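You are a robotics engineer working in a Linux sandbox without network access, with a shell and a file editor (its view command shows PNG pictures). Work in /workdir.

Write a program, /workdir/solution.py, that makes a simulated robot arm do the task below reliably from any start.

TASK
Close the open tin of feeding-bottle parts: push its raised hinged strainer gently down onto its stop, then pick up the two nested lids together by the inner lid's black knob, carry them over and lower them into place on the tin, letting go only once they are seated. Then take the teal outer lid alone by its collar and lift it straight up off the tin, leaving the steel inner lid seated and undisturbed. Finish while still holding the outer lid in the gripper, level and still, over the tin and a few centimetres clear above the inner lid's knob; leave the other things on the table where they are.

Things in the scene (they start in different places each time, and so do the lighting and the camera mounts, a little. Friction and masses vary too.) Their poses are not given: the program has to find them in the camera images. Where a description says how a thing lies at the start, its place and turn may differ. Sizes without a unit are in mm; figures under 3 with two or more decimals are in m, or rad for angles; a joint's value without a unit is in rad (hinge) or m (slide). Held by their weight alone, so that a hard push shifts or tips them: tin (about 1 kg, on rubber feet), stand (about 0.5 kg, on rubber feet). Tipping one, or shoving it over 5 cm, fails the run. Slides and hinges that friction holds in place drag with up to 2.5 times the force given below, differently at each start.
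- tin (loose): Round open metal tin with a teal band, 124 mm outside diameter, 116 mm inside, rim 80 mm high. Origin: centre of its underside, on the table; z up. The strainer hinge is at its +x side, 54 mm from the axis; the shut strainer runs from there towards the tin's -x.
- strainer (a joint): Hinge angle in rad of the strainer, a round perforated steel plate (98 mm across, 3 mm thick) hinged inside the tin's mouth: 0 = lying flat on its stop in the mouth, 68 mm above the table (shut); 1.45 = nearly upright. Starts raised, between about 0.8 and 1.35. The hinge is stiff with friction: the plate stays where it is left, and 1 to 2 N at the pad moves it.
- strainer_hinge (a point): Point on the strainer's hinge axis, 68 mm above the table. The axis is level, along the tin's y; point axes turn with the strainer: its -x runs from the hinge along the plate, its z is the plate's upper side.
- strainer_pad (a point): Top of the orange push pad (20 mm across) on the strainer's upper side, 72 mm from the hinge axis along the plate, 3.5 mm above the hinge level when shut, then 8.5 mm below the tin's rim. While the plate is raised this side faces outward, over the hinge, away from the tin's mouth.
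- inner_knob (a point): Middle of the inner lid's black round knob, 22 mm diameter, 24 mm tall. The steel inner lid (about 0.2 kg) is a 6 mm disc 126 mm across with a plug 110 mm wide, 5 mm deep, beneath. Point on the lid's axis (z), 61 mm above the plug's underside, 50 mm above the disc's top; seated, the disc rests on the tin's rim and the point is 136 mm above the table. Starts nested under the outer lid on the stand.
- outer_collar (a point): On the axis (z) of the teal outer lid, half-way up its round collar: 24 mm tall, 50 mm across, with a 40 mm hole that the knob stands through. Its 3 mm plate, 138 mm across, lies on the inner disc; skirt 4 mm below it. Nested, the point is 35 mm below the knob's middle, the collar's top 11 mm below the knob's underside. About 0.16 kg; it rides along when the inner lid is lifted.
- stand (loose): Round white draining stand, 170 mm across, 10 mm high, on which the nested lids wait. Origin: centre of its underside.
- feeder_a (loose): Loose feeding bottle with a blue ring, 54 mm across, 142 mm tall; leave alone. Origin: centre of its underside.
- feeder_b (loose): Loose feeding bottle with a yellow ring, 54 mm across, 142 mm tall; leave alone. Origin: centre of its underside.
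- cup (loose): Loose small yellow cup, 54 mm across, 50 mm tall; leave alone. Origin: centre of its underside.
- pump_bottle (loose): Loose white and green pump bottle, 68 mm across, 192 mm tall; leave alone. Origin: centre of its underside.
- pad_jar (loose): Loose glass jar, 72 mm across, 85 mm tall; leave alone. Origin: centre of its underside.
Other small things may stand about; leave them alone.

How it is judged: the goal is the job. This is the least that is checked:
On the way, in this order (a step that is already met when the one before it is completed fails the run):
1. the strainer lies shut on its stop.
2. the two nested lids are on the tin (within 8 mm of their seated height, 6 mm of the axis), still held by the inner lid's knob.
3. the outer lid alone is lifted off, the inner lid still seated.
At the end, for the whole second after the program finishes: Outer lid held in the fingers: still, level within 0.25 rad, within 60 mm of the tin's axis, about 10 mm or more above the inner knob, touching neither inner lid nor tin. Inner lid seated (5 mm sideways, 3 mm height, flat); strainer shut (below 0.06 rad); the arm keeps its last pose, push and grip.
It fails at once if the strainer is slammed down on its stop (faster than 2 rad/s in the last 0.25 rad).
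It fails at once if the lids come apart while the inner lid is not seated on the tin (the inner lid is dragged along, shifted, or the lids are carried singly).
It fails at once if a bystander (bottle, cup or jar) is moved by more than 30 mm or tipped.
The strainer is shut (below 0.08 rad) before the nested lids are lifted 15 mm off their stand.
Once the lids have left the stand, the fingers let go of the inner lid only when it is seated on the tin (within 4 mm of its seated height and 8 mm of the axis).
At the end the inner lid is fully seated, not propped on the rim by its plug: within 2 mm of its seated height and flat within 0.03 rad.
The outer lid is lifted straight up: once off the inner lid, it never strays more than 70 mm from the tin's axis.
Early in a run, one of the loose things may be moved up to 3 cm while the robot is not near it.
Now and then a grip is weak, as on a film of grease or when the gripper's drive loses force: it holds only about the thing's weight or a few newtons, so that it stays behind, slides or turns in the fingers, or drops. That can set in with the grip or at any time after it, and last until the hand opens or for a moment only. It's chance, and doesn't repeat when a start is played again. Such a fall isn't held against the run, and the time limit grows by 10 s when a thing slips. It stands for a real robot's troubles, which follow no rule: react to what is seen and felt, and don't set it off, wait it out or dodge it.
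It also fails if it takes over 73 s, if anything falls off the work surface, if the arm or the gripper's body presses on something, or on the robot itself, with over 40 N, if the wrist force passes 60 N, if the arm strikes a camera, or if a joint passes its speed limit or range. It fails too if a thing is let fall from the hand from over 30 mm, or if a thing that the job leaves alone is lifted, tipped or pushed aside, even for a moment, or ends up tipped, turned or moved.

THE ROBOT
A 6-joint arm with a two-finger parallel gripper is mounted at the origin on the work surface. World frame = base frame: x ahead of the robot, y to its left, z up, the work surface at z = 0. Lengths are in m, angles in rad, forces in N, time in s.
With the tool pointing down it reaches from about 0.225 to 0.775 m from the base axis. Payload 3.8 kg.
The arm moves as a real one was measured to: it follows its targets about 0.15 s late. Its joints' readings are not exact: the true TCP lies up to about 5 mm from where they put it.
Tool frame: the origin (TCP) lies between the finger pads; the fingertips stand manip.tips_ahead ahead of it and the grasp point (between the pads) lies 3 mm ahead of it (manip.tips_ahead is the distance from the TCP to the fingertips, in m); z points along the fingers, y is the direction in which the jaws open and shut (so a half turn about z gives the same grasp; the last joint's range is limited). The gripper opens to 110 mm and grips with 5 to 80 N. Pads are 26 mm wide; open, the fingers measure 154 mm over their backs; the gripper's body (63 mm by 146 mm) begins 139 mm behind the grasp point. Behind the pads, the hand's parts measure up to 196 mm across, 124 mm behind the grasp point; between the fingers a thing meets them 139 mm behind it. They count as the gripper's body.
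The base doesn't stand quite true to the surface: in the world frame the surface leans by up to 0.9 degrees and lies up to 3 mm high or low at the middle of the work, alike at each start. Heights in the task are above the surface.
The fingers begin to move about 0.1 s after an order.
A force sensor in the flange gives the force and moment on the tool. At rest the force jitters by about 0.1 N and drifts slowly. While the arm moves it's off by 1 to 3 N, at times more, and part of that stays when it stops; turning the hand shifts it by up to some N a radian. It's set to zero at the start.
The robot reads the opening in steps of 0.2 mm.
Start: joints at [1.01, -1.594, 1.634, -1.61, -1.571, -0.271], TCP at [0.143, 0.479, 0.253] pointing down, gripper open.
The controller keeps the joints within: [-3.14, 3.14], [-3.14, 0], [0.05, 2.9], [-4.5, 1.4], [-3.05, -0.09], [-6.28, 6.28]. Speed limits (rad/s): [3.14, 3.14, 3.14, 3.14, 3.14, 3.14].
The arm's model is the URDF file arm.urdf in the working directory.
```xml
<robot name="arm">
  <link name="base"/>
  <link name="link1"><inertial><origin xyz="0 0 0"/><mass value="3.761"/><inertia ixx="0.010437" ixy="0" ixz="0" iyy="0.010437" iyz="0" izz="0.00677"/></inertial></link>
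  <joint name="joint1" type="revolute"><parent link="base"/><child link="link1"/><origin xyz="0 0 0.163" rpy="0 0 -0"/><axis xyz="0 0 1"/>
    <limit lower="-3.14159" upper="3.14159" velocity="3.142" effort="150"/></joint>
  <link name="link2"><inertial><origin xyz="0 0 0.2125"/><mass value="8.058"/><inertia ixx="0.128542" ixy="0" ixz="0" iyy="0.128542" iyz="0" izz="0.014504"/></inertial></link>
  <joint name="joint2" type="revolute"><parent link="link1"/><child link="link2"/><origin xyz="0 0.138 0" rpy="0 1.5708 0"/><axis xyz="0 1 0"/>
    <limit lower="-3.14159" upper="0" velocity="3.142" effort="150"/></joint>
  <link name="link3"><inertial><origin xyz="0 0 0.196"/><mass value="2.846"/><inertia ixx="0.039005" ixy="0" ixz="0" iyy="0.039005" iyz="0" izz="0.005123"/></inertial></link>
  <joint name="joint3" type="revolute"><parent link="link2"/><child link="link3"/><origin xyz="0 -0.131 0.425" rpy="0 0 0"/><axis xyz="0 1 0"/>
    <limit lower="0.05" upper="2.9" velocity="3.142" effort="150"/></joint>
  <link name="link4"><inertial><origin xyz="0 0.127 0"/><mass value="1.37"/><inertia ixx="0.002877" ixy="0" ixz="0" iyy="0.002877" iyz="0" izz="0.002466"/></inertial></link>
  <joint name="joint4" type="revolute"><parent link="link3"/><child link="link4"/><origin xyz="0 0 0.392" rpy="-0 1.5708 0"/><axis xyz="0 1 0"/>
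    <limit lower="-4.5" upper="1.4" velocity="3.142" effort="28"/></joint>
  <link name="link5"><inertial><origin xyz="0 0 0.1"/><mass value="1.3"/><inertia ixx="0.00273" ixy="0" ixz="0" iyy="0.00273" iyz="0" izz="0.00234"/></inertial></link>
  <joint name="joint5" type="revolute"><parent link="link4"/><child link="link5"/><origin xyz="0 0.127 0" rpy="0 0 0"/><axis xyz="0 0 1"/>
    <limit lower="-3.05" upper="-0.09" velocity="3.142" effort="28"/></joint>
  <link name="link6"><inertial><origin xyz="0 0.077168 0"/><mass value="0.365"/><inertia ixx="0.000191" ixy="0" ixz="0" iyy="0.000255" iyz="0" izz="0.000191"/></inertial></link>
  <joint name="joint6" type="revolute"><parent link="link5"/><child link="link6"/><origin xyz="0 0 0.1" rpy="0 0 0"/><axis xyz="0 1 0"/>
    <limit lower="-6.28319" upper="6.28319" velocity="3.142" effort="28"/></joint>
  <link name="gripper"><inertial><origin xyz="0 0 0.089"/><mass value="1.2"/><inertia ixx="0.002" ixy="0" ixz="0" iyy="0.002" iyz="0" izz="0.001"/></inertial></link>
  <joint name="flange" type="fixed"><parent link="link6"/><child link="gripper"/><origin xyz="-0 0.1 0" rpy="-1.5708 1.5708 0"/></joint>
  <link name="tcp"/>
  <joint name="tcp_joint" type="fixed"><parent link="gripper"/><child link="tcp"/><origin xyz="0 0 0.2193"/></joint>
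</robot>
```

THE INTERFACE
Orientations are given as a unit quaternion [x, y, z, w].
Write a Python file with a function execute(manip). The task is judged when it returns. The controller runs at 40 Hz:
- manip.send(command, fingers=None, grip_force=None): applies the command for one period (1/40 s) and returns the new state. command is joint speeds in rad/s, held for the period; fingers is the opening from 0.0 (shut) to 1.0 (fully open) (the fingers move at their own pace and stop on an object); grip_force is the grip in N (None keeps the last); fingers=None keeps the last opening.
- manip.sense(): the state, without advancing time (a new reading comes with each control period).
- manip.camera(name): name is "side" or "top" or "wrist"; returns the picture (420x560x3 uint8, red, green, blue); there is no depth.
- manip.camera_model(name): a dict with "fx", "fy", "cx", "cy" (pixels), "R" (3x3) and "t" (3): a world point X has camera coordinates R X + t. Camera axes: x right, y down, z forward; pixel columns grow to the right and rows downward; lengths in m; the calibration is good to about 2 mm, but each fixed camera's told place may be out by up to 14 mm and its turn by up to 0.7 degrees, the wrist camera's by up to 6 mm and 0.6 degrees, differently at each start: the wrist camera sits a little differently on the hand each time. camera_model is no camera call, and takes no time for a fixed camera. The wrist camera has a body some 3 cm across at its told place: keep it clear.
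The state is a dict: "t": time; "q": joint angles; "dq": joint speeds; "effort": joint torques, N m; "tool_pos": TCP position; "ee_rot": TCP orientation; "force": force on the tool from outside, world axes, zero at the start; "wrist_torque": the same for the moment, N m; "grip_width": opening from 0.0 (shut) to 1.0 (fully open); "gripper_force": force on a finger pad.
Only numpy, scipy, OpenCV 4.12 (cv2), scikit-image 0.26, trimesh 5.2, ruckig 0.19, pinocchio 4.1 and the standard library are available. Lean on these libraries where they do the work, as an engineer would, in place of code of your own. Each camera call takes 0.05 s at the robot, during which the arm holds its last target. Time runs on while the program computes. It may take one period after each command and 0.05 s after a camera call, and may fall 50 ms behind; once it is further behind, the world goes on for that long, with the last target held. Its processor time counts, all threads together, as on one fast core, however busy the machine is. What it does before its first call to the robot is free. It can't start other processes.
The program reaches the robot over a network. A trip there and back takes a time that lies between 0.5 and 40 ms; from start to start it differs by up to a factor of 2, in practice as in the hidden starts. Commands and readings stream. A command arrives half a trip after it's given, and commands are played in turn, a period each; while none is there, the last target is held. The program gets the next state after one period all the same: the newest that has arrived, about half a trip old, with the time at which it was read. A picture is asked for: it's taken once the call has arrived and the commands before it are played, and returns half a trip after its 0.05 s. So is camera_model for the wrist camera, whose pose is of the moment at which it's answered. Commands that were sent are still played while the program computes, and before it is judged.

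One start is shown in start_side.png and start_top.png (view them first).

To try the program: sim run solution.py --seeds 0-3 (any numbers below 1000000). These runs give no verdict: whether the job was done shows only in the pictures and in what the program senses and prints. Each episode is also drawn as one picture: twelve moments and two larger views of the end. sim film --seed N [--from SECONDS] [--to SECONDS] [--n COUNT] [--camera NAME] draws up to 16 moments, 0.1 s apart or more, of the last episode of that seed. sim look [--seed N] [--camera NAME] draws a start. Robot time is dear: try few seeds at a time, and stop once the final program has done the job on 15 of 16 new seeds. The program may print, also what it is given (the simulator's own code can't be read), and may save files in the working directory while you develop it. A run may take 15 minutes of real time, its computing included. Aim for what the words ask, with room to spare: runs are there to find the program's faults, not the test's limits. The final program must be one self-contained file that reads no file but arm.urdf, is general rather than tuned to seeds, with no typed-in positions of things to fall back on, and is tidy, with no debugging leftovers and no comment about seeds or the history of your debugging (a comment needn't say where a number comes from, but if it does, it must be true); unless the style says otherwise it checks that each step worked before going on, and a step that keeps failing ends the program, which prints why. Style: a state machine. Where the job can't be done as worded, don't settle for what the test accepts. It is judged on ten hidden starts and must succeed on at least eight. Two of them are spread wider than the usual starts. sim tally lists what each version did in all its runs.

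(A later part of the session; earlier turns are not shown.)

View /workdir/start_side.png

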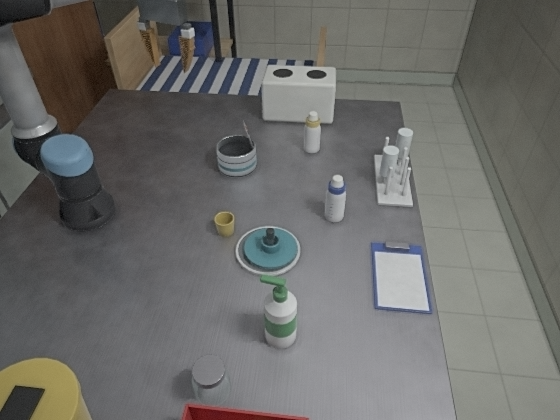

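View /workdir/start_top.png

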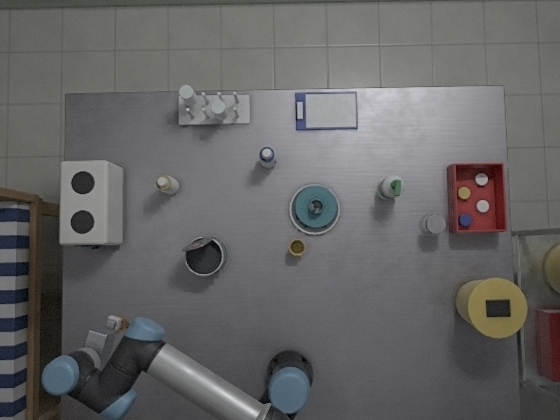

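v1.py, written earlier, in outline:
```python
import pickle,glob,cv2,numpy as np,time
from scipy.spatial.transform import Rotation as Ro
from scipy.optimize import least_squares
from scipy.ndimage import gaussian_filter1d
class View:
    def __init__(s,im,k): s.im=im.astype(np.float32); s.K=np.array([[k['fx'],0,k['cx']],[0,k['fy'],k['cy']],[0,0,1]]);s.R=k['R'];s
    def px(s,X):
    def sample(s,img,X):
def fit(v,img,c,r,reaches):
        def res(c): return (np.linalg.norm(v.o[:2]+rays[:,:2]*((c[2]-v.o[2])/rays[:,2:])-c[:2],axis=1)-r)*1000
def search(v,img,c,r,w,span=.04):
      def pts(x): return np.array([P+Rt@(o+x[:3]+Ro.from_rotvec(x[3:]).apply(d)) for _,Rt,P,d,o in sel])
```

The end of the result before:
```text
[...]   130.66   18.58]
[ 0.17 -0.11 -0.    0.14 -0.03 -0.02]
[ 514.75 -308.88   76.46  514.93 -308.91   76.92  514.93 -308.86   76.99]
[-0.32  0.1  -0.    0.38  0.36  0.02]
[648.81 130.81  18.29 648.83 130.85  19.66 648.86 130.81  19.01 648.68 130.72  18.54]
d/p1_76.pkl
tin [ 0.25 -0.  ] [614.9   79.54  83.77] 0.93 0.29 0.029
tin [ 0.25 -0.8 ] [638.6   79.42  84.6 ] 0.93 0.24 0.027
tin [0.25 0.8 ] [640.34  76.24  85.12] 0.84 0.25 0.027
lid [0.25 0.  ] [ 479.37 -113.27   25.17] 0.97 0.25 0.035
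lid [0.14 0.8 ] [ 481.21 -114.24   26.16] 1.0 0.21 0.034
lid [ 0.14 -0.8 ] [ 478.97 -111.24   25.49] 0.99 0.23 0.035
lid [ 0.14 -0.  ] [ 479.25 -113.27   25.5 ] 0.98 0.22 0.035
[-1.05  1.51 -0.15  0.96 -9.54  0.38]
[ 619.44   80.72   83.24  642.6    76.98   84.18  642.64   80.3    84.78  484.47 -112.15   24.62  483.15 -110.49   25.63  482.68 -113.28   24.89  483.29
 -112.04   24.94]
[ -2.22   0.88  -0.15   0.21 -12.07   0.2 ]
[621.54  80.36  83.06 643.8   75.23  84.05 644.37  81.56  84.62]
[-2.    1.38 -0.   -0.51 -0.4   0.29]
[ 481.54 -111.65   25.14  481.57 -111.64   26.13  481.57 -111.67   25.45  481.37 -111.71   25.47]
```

```bash
cd /workdir; (for s in $(seq 24 59); do for c in top side; do f=$(sim look --seed $s --camera $c | sed 's/picture: //'); cp $f d/look_${c}_$s.png; done; done)
cat > v2.py <<'E'
from v1 import *
def plate_pts(c,psi,th,s,w,n):
    # s along plate, w across, n normal
    ex=np.stack([np.cos(psi),np.sin(psi),0*psi],-1)[:,None];ey=np.stack([-np.sin(psi),np.cos(psi),0*psi],-1)[:,None]
    th=th[:,None]
    x=.054-s*np.cos(th)+n*np.sin(th);z=-.012+s*np.sin(th)+n*np.cos(th)
    return c+x[...,None]*ex+(w+0*x)[...,None]*ey+z[...,None]*np.array([0,0,1.])
def score(v,c,psi,th,mid):
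    g=cv2.GaussianBlur(np.log(v.im.mean(2)+15),(0,0),.8);a=np.linspace(-2.3,2.3,32)
    f=lambda r:v.sample(g,plate_pts(c,psi,th,mid+r*np.cos(a),r*np.sin(a),.0015))
    e=np.minimum(abs(f(.047)-f(.052)),.3).mean(1)/.3
    o=np.clip((v.im[...,0]-v.im[...,2])/(v.im[...,0]+15)/.3,0,1);a=np.arange(8)*np.pi/4
    f=lambda r:v.sample(o,plate_pts(c,psi,th,.072+r*np.cos(a),r*np.sin(a),.0035)).mean(1)
    return e,f(.007)-f(.014)
out=[]
for f in sorted(glob.glob('d/p1_*')):
    vs,l=pickle.load(open(f,'rb'));row=[]
    for tag,im,k,s,p in vs[2:5]:
        v=View(im,k)
        img=np.log(v.im.mean(2)+15);c=search(v,img,np.r_[p[:2],.08],.0575,.0025);c,n,sd=fit(v,img,c,.058,[.005,.003,.002])
        psi,th=[x.ravel() for x in np.meshgrid(np.arange(-3.14,3.14,.04),np.arange(0,1.5,.025))]
        t0=time.time();o=[]
        for mid in (.052,.054,.05):
            e,pd=score(v,c,psi,th,mid);i=(e+pd*.7).argmax();o.append(np.array([psi[i],th[i],e[i],pd[i]]))
        print(f,o,time.time()-t0)
        big=cv2.resize(im,None,fx=3,fy=3,interpolation=cv2.INTER_CUBIC);a=np.arange(40)*np.pi/20
        for u in np.r_[v.px(plate_pts(c,psi[[i]],th[[i]],.05+.049*np.cos(a),.049*np.sin(a),.0015))[0],v.px(plate_pts(c,psi[[i]],th[[i]],.072+.01*np.cos(a),.01*np.sin(a),.0035))[0]]: cv2.circle(big,tuple(int(x) for x in u*3+1),1,(0,255,0),-1)
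        u=(v.px(c)*3).astype(int);row.append(big[u[1]-230:u[1]+230,u[0]-230:u[0]+230])
    out.append(np.hstack(row))
cv2.imwrite('d/z.png',np.vstack(out)[...,::-1])
E
python3 v2.py
python3 -c "
import cv2,numpy as np
tin={0:(271,160),1:(278,285),2:(235,202),3:(257,168),4:(233,305),5:(261,288),6:(300,205),7:(297,185),8:(254,163),9:(304,195),10:(235,275),11:(250,275)}
ims=[cv2.resize(cv2.imread(f'd/look_side_{s}.png')[v-40:v+40,u-40:u+40],None,fx=4,fy=4,interpolation=cv2.INTER_CUBIC) for s,(u,v) in tin.items()]
cv2.imwrite('d/z2.png',np.vstack([np.hstack(ims[i*4:i*4+4]) for i in range(3)]))"
```

View /workdir/d/z.png

View /workdir/d/z2.png

```text
d/p1_213.pkl [array([-0.5 ,  0.98,  0.92,  0.85]), array([-0.5 ,  0.98,  0.91,  0.85]), array([-0.54,  0.95,  0.9 ,  0.81])] 0.36371827125549316
d/p1_213.pkl [array([-0.54,  0.95,  0.95,  0.74]), array([-0.46,  0.98,  0.96,  0.76]), array([-0.54,  0.93,  0.95,  0.68])] 0.23793530464172363
d/p1_213.pkl [array([-0.5 ,  0.98,  0.88,  0.83]), array([-0.5 ,  0.98,  0.84,  0.83]), array([-0.5 ,  0.95,  0.9 ,  0.8 ])] 0.24566245079040527
d/p1_225.pkl [array([0.22, 0.93, 0.89, 0.79]), array([0.26, 0.93, 0.86, 0.77]), array([0.22, 0.9 , 0.92, 0.74])] 0.2371082305908203
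d/p1_225.pkl [array([0.18, 0.93, 0.92, 0.76]), array([0.14, 0.93, 0.89, 0.75]), array([0.18, 0.9 , 0.94, 0.71])] 0.2378997802734375
d/p1_225.pkl [array([0.26, 0.93, 0.85, 0.74]), array([0.22, 0.93, 0.82, 0.74]), array([0.22, 0.93, 0.88, 0.74])] 0.23810863494873047
d/p1_290.pkl [array([-0.98,  1.3 ,  0.52,  0.55]), array([-0.98,  1.3 ,  0.55,  0.55]), array([-0.98,  1.3 ,  0.45,  0.55])] 0.31058454513549805
d/p1_290.pkl [array([-0.98,  1.3 ,  0.67,  0.67]), array([-0.98,  1.3 ,  0.71,  0.67]), array([-1.02,  1.3 ,  0.6 ,  0.67])] 0.3179457187652588
d/p1_290.pkl [array([0.46, 0.62, 0.76, 0.  ]), array([0.46, 0.7 , 0.78, 0.  ]), array([0.42, 0.62, 0.8 , 0.  ])] 0.2952456474304199
d/p1_76.pkl [array([-0.3 ,  0.8 ,  0.93,  0.85]), array([-0.42,  0.8 ,  0.94,  0.83]), array([-0.26,  0.83,  0.89,  0.81])] 0.23443222045898438
d/p1_76.pkl [array([-0.22,  0.78,  0.95,  0.81]), array([-0.3 ,  0.8 ,  0.95,  0.83]), array([-0.3 ,  0.78,  0.91,  0.82])] 0.24410700798034668
d/p1_76.pkl [array([-0.26,  0.8 ,  0.94,  0.87]), array([-0.22,  0.8 ,  0.98,  0.87]), array([-0.26,  0.78,  0.91,  0.82])] 0.22686195373535156
```

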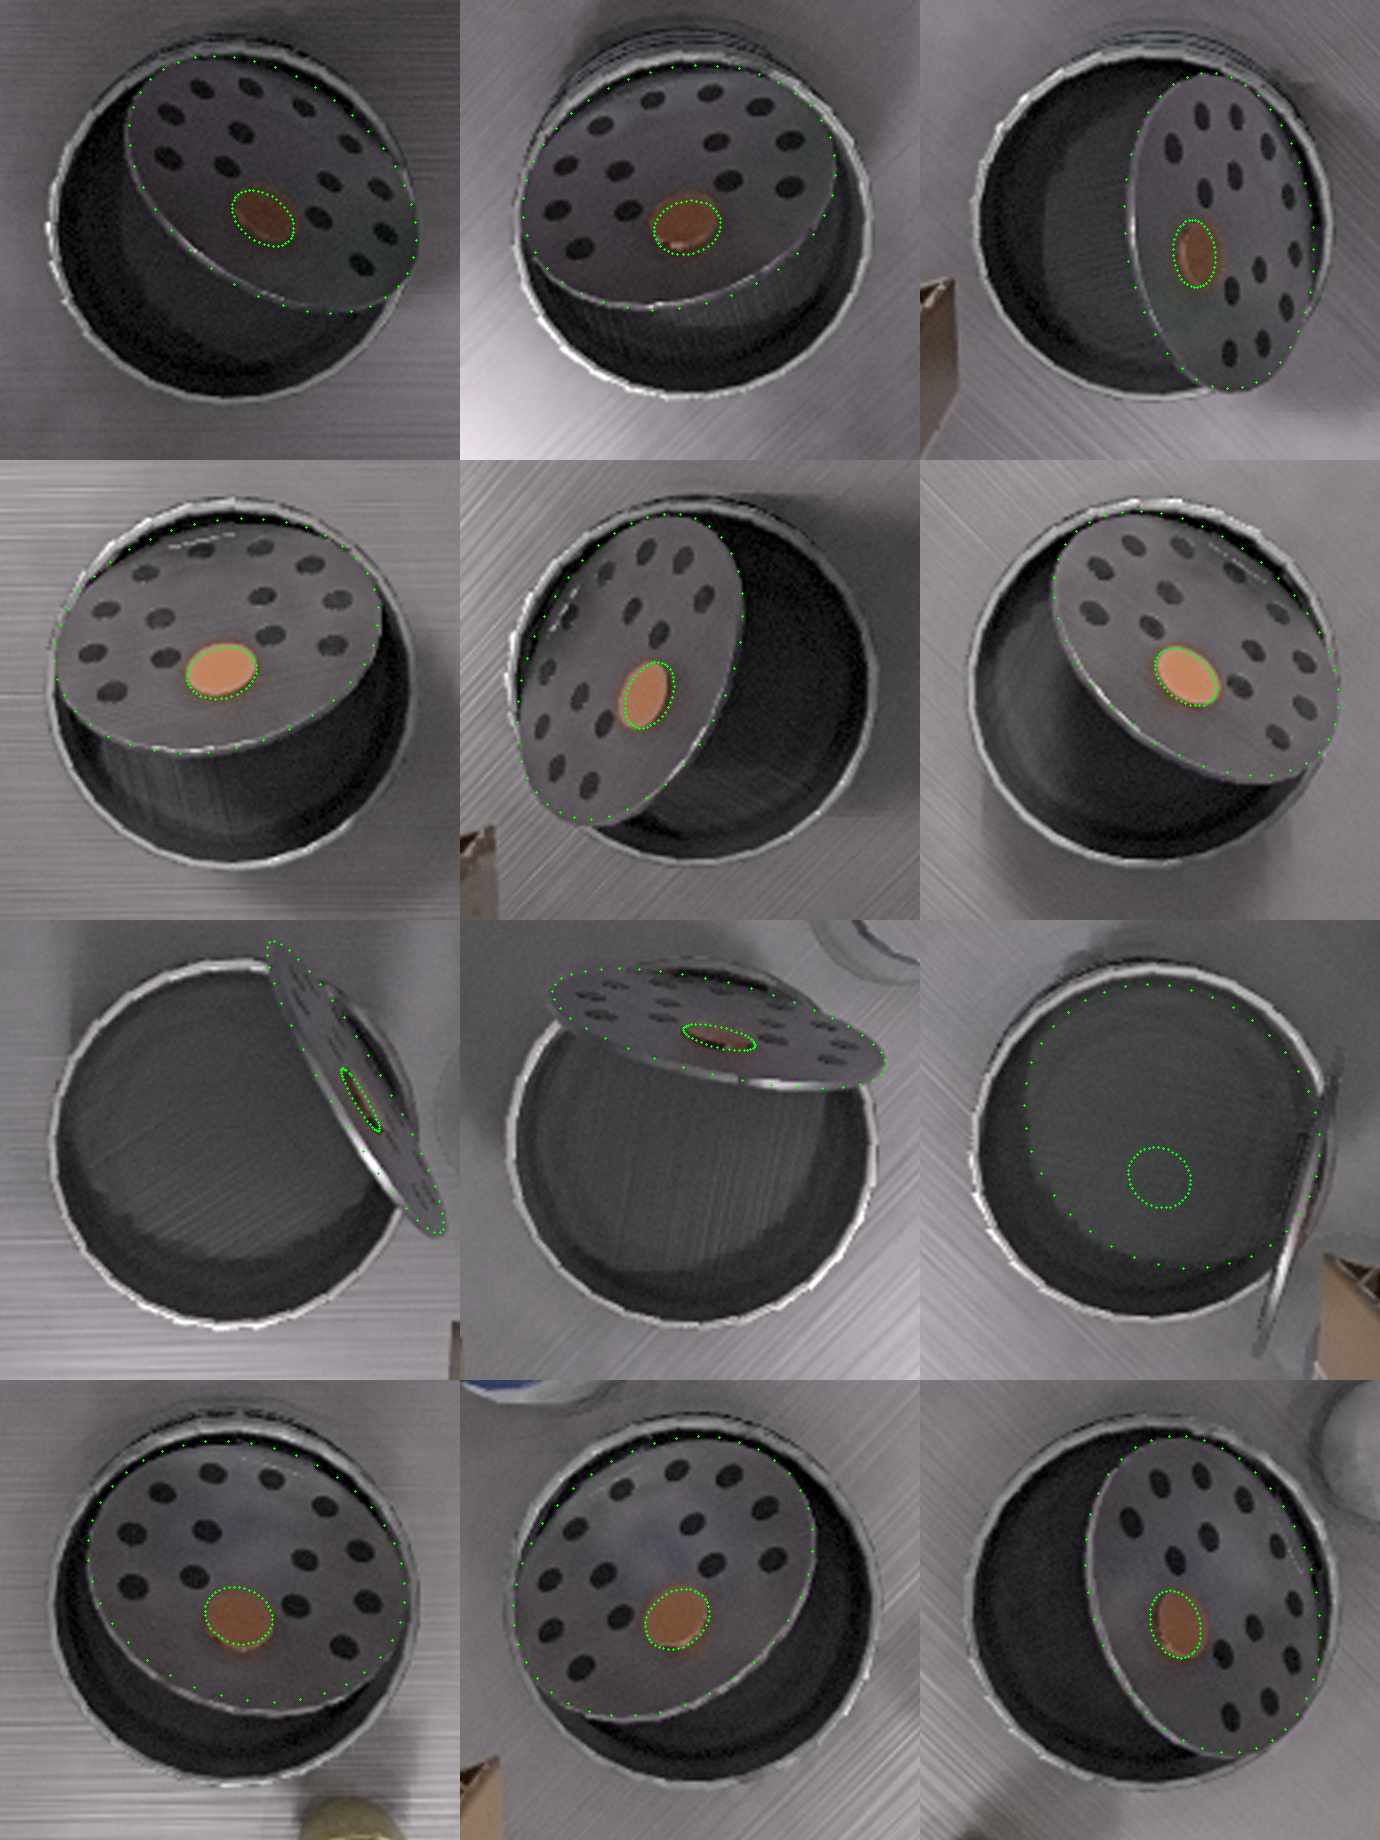

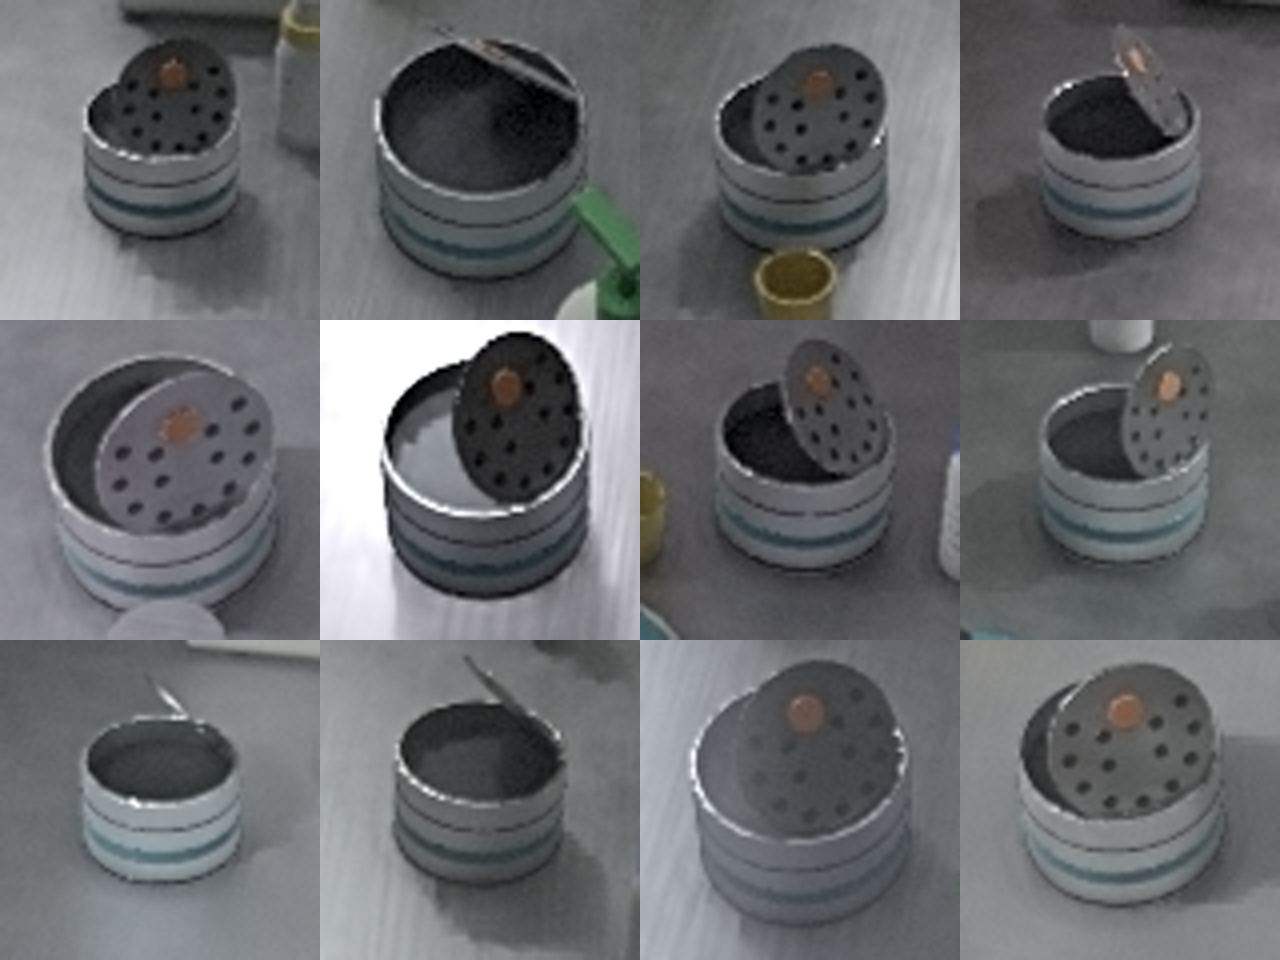

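```bash
cd /workdir; cat > v3.py <<'E'
from v1 import *
P=pickle.load(open('d/p0.pkl','rb'))
cell=.003
G=np.stack(np.meshgrid(np.arange(-.1,.85,cell),np.arange(-.8,.8,cell),[0.],indexing='ij'),-1)[:,:,0]
rad=np.linalg.norm(G,axis=-1);reach=(rad>.2)&(rad<.8)
def plane(v,img,z): return v.sample(img,G+[0,0,z])
def shift(m,d): return np.roll(m,(-round(d[0]/cell),-round(d[1]/cell)),(0,1))
ims=[]
for s in range(60):
    top,side=[View(cv2.imread(f'd/look_{c}_{s}.png')[...,::-1],P[c]) for c in('top','side')];t0=time.time()
    g=plane(top,np.log(top.im.mean(2)+15),.08);sc=0
    for a in np.arange(36)*np.pi/18:
        u=np.array([np.cos(a),np.sin(a)]);m=shift(g,u*.06)
        sc=sc+np.clip(np.minimum(m-shift(g,u*.052),m-shift(g,u*.067)+.15),-.1,.25)/36/.25
    te=lambda v:(v.im[...,1:].min(2)-v.im[...,0])
    t=te(side)/(side.im.mean(2)+15);lo,mid,hi=[plane(side,t,z) for z in(.005,.026,.055)];b=mid-np.maximum(lo,hi);bs=0
    a0=np.arctan2(*(-side.R[2,1::-1]))
    for a in a0+np.linspace(-1,1,11): bs=bs+np.clip(shift(b,.062*np.array([np.cos(a),np.sin(a)])),-.1,.1)/1.1
    bs=cv2.dilate(bs,np.ones((25,25),np.uint8))
    l=plane(top,np.clip(te(top)-abs(top.im[...,2]-top.im[...,1])*.5,0,12)/12,.024);l=cv2.blur(l,(36,36))*reach
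    i=np.unravel_index(l.argmax(),l.shape);lid=G[i]
    tot=(sc+.5*bs)*reach*(np.linalg.norm(G-lid,axis=-1)>.12);o=[];im=top.im.astype(np.uint8).copy()
    cv2.circle(im,tuple(int(x) for x in top.px(lid)),5,(255,255,0),-1)
    for n in range(2):
        j=np.unravel_index(tot.argmax(),tot.shape);o.append(np.array([tot[j],sc[j],bs[j]]));tot=tot*(np.linalg.norm(G-G[j],axis=-1)>.08)
        if n==0:cv2.circle(im,tuple(int(x) for x in top.px(G[j]+[0,0,.08])),5,(255,0,0),-1);tp=G[j]
    print(s,o,round(l[i],2),round((l*(np.linalg.norm(G-lid,axis=-1)>.12)).max(),2),tp[:2],lid[:2],round(time.time()-t0,2));ims.append(im[120:340,130:460])
cv2.imwrite('d/z.png',np.vstack([np.hstack(ims[24+i*6:30+i*6]) for i in range(6)])[...,::-1])
E
python3 v3.py
```

View /workdir/d/z.png

```text
0 [array([1.13, 0.67, 0.92], dtype=float32), array([0.59, 0.51, 0.15], dtype=float32)] 0.95 0.94 [0.51 0.27] [ 0.52 -0.12] 0.13
1 [array([1.19, 0.78, 0.83], dtype=float32), array([0.56, 0.32, 0.48], dtype=float32)] 0.99 0.96 [ 0.57 -0.2 ] [0.01 0.8 ] 0.12
2 [array([0.94, 0.5 , 0.88], dtype=float32), array([0.32, 0.2 , 0.23], dtype=float32)] 0.95 0.85 [0.43 0.07] [ 0.58 -0.24] 0.12
3 [array([1.13, 0.64, 0.97], dtype=float32), array([ 0.72,  0.73, -0.02], dtype=float32)] 0.95 0.86 [0.47 0.24] [ 0.53 -0.17] 0.16
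4 [array([1.13, 0.72, 0.82], dtype=float32), array([0.55, 0.54, 0.03], dtype=float32)] 0.95 0.88 [ 0.49 -0.29] [0.62 0.15] 0.12
5 [array([1.24, 0.82, 0.83], dtype=float32), array([0.58, 0.56, 0.04], dtype=float32)] 0.95 0.86 [ 0.54 -0.2 ] [0.63 0.2 ] 0.12
6 [array([1.15, 0.67, 0.96], dtype=float32), array([0.48, 0.31, 0.35], dtype=float32)] 0.98 0.93 [0.6  0.09] [-0.   0.8] 0.16
7 [array([1.04, 0.57, 0.94], dtype=float32), array([0.58, 0.55, 0.05], dtype=float32)] 0.95 0.86 [0.59 0.13] [ 0.49 -0.1 ] 0.11
8 [array([1.12, 0.65, 0.93], dtype=float32), array([0.54, 0.5 , 0.06], dtype=float32)] 0.95 0.85 [0.47 0.25] [ 0.61 -0.1 ] 0.12
9 [array([0.97, 0.61, 0.72], dtype=float32), array([0.6 , 0.56, 0.07], dtype=float32)] 0.97 0.89 [0.62 0.13] [ 0.59 -0.27] 0.12
10 [array([0.89, 0.82, 0.15], dtype=float32), array([0.56, 0.55, 0.02], dtype=float32)] 0.94 0.87 [ 0.51 -0.25] [0.53 0.07] 0.13
11 [array([1.03, 0.62, 0.82], dtype=float32), array([0.45, 0.05, 0.82], dtype=float32)] 0.95 0.86 [ 0.54 -0.21] [0.46 0.18] 0.13
12 [array([1.18, 0.7 , 0.96], dtype=float32), array([0.42, 0.3 , 0.24], dtype=float32)] 0.95 0.82 [0.55 0.27] [ 0.43 -0.16] 0.15
13 [array([1.06, 0.62, 0.87], dtype=float32), array([0.59, 0.58, 0.02], dtype=float32)] 0.95 0.83 [ 0.54 -0.15] [0.57 0.3 ] 0.12
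14 [array([1.07, 0.59, 0.95], dtype=float32), array([0.55, 0.22, 0.67], dtype=float32)] 0.94 0.85 [0.58 0.12] [ 0.45 -0.3 ] 0.12
15 [array([1.02, 0.56, 0.92], dtype=float32), array([0.51, 0.04, 0.94], dtype=float32)] 0.93 0.81 [0.55 0.2 ] [ 0.5  -0.14] 0.13
16 [array([0.68, 0.3 , 0.77], dtype=float32), array([0.43, 0.06, 0.73], dtype=float32)] 0.96 0.85 [ 0.49 -0.39] [0.4  0.23] 0.15
17 [array([1.31, 0.83, 0.95], dtype=float32), array([0.52, 0.47, 0.1 ], dtype=float32)] 0.95 0.83 [0.53 0.2 ] [ 0.37 -0.26] 0.12
18 [array([1.15, 0.67, 0.96], dtype=float32), array([0.44, 0.05, 0.77], dtype=float32)] 0.96 0.87 [0.44 0.16] [ 0.57 -0.15] 0.13
19 [array([0.79, 0.78, 0.01], dtype=float32), array([0.55, 0.08, 0.94], dtype=float32)] 0.95 0.81 [0.5  0.15] [ 0.56 -0.16] 0.12
20 [array([1.12, 0.65, 0.94], dtype=float32), array([0.65, 0.61, 0.08], dtype=float32)] 0.93 0.86 [0.47 0.24] [ 0.43 -0.17] 0.12
21 [array([1.16, 0.77, 0.78], dtype=float32), array([0.69, 0.19, 0.99], dtype=float32)] 0.94 0.89 [0.55 0.3 ] [ 0.66 -0.09] 0.12
22 [array([1.09, 0.64, 0.9 ], dtype=float32), array([0.62, 0.58, 0.07], dtype=float32)] 0.95 0.85 [0.55 0.17] [ 0.57 -0.1 ] 0.13
23 [array([1.25, 0.78, 0.94], dtype=float32), array([ 0.48,  0.49, -0.02], dtype=float32)] 0.94 0.83 [0.61 0.25] [ 0.44 -0.07] 0.12
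24 [array([1.23, 0.77, 0.92], dtype=float32), array([0.47, 0.31, 0.33], dtype=float32)] 0.94 0.86 [ 0.45 -0.09] [0.42 0.28] 0.13
25 [array([1.19, 0.72, 0.93], dtype=float32), array([0.55, 0.12, 0.86], dtype=float32)] 0.93 0.81 [0.45 0.23] [ 0.5  -0.18] 0.11
26 [array([1.1 , 0.69, 0.82], dtype=float32), array([0.38, 0.15, 0.46], dtype=float32)] 0.94 0.89 [ 0.5  -0.27] [0.42 0.05] 0.11
27 [array([1.06, 0.59, 0.94], dtype=float32), array([0.6 , 0.55, 0.1 ], dtype=float32)] 0.96 0.82 [0.63 0.25] [ 0.56 -0.14] 0.11
28 [array([1.05, 0.56, 0.98], dtype=float32), array([0.46, 0.45, 0.02], dtype=float32)] 0.95 0.82 [0.48 0.33] [ 0.57 -0.18] 0.11
29 [array([1.09, 0.76, 0.67], dtype=float32), array([0.59, 0.55, 0.08], dtype=float32)] 0.95 0.89 [ 0.55 -0.26] [0.47 0.13] 0.12
30 [array([1.08, 0.61, 0.95], dtype=float32), array([0.53, 0.05, 0.95], dtype=float32)] 0.95 0.85 [0.4  0.29] [ 0.6  -0.14] 0.13
31 [array([1.  , 0.56, 0.89], dtype=float32), array([ 0.32,  0.35, -0.07], dtype=float32)] 0.96 0.9 [ 0.46 -0.25] [0.53 0.12] 0.12
32 [array([1.12, 0.74, 0.78], dtype=float32), array([0.59, 0.58, 0.02], dtype=float32)] 0.94 0.84 [0.58 0.14] [ 0.61 -0.09] 0.12
33 [array([1.07, 0.62, 0.9 ], dtype=float32), array([0.53, 0.51, 0.04], dtype=float32)] 0.97 0.9 [0.54 0.24] [ 0.6  -0.31] 0.11
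34 [array([1.15, 0.74, 0.82], dtype=float32), array([0.31, 0.24, 0.14], dtype=float32)] 0.93 0.77 [ 0.6  -0.24] [0.39 0.24] 0.11
35 [array([1.38, 0.91, 0.94], dtype=float32), array([0.5 , 0.45, 0.1 ], dtype=float32)] 0.96 0.89 [0.5 0.1] [ 0.55 -0.33] 0.12
36 [array([0.97, 0.82, 0.29], dtype=float32), array([0.48, 0.07, 0.83], dtype=float32)] 0.93 0.85 [ 0.53 -0.13] [0.58 0.22] 0.12
37 [array([1.02, 0.86, 0.31], dtype=float32), array([0.56, 0.53, 0.07], dtype=float32)] 0.96 0.88 [ 0.46 -0.14] [0.59 0.16] 0.13
38 [array([1.23, 0.75, 0.95], dtype=float32), array([0.58, 0.53, 0.1 ], dtype=float32)] 0.95 0.84 [0.48 0.12] [ 0.57 -0.15] 0.12
39 [array([0.81, 0.38, 0.86], dtype=float32), array([0.46, 0.03, 0.86], dtype=float32)] 0.95 0.85 [ 0.63 -0.12] [0.53 0.11] 0.11
40 [array([1.14, 0.69, 0.91], dtype=float32), array([0.57, 0.51, 0.13], dtype=float32)] 0.96 0.88 [0.5  0.12] [ 0.48 -0.21] 0.12
41 [array([0.78, 0.6 , 0.37], dtype=float32), array([0.58, 0.56, 0.02], dtype=float32)] 0.94 0.83 [ 0.65 -0.19] [0.5  0.33] 0.11
42 [array([1.28, 0.82, 0.91], dtype=float32), array([0.46, 0.44, 0.03], dtype=float32)] 0.95 0.92 [ 0.53 -0.06] [0.61 0.26] 0.12
43 [array([1.29, 0.82, 0.95], dtype=float32), array([0.54, 0.32, 0.43], dtype=float32)] 0.97 0.95 [0.56 0.06] [0.02 0.8 ] 0.12
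44 [array([0.69, 0.36, 0.66], dtype=float32), array([0.5 , 0.5 , 0.01], dtype=float32)] 0.95 0.87 [0.57 0.19] [ 0.58 -0.24] 0.12
45 [array([1.13, 0.66, 0.95], dtype=float32), array([0.63, 0.61, 0.03], dtype=float32)] 0.96 0.9 [0.47 0.09] [ 0.65 -0.21] 0.11
46 [array([1.31, 0.86, 0.89], dtype=float32), array([0.51, 0.51, 0.01], dtype=float32)] 0.95 0.89 [ 0.55 -0.13] [0.49 0.17] 0.11
47 [array([1.04, 0.67, 0.74], dtype=float32), array([0.58, 0.52, 0.13], dtype=float32)] 0.96 0.85 [ 0.51 -0.33] [0.65 0.12] 0.11
48 [array([0.99, 0.54, 0.9 ], dtype=float32), array([0.49, 0.47, 0.04], dtype=float32)] 0.95 0.87 [0.63 0.09] [ 0.46 -0.22] 0.11
49 [array([1.33, 0.84, 0.96], dtype=float32), array([0.47, 0.46, 0.03], dtype=float32)] 0.95 0.83 [0.4  0.29] [ 0.54 -0.18] 0.12
50 [array([0.89, 0.63, 0.52], dtype=float32), array([0.58, 0.53, 0.11], dtype=float32)] 0.95 0.84 [ 0.58 -0.24] [0.64 0.1 ] 0.12
51 [array([0.85, 0.52, 0.66], dtype=float32), array([0.54, 0.5 , 0.07], dtype=float32)] 0.97 0.9 [ 0.47 -0.36] [0.63 0.29] 0.11
52 [array([1.13, 0.65, 0.98], dtype=float32), array([0.43, 0.42, 0.01], dtype=float32)] 0.95 0.88 [0.55 0.18] [ 0.61 -0.15] 0.12
53 [array([0.99, 0.53, 0.92], dtype=float32), array([0.35, 0.23, 0.25], dtype=float32)] 0.95 0.83 [ 0.54 -0.12] [0.36 0.33] 0.12
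54 [array([0.9 , 0.51, 0.79], dtype=float32), array([0.35, 0.2 , 0.29], dtype=float32)] 0.97 0.88 [ 0.38 -0.33] [0.43 0.25] 0.13
55 [array([1.12, 0.69, 0.86], dtype=float32), array([0.57, 0.55, 0.04], dtype=float32)] 0.96 0.9 [ 0.63 -0.1 ] [0.62 0.17] 0.11
56 [array([0.87, 0.4 , 0.93], dtype=float32), array([0.64, 0.61, 0.06], dtype=float32)] 0.95 0.85 [0.54 0.17] [ 0.47 -0.19] 0.13
57 [array([1.24, 0.82, 0.83], dtype=float32), array([0.34, 0.19, 0.3 ], dtype=float32)] 0.94 0.94 [ 0.53 -0.33] [0.45 0.25] 0.12
58 [array([0.86, 0.42, 0.89], dtype=float32), array([0.54, 0.07, 0.95], dtype=float32)] 0.96 0.94 [0.58 0.32] [0.03 0.8 ] 0.11
59 [array([1.33, 0.86, 0.95], dtype=float32), array([0.68, 0.67, 0.02], dtype=float32)] 0.95 0.85 [0.48 0.27] [ 0.43 -0.29] 0.12
```

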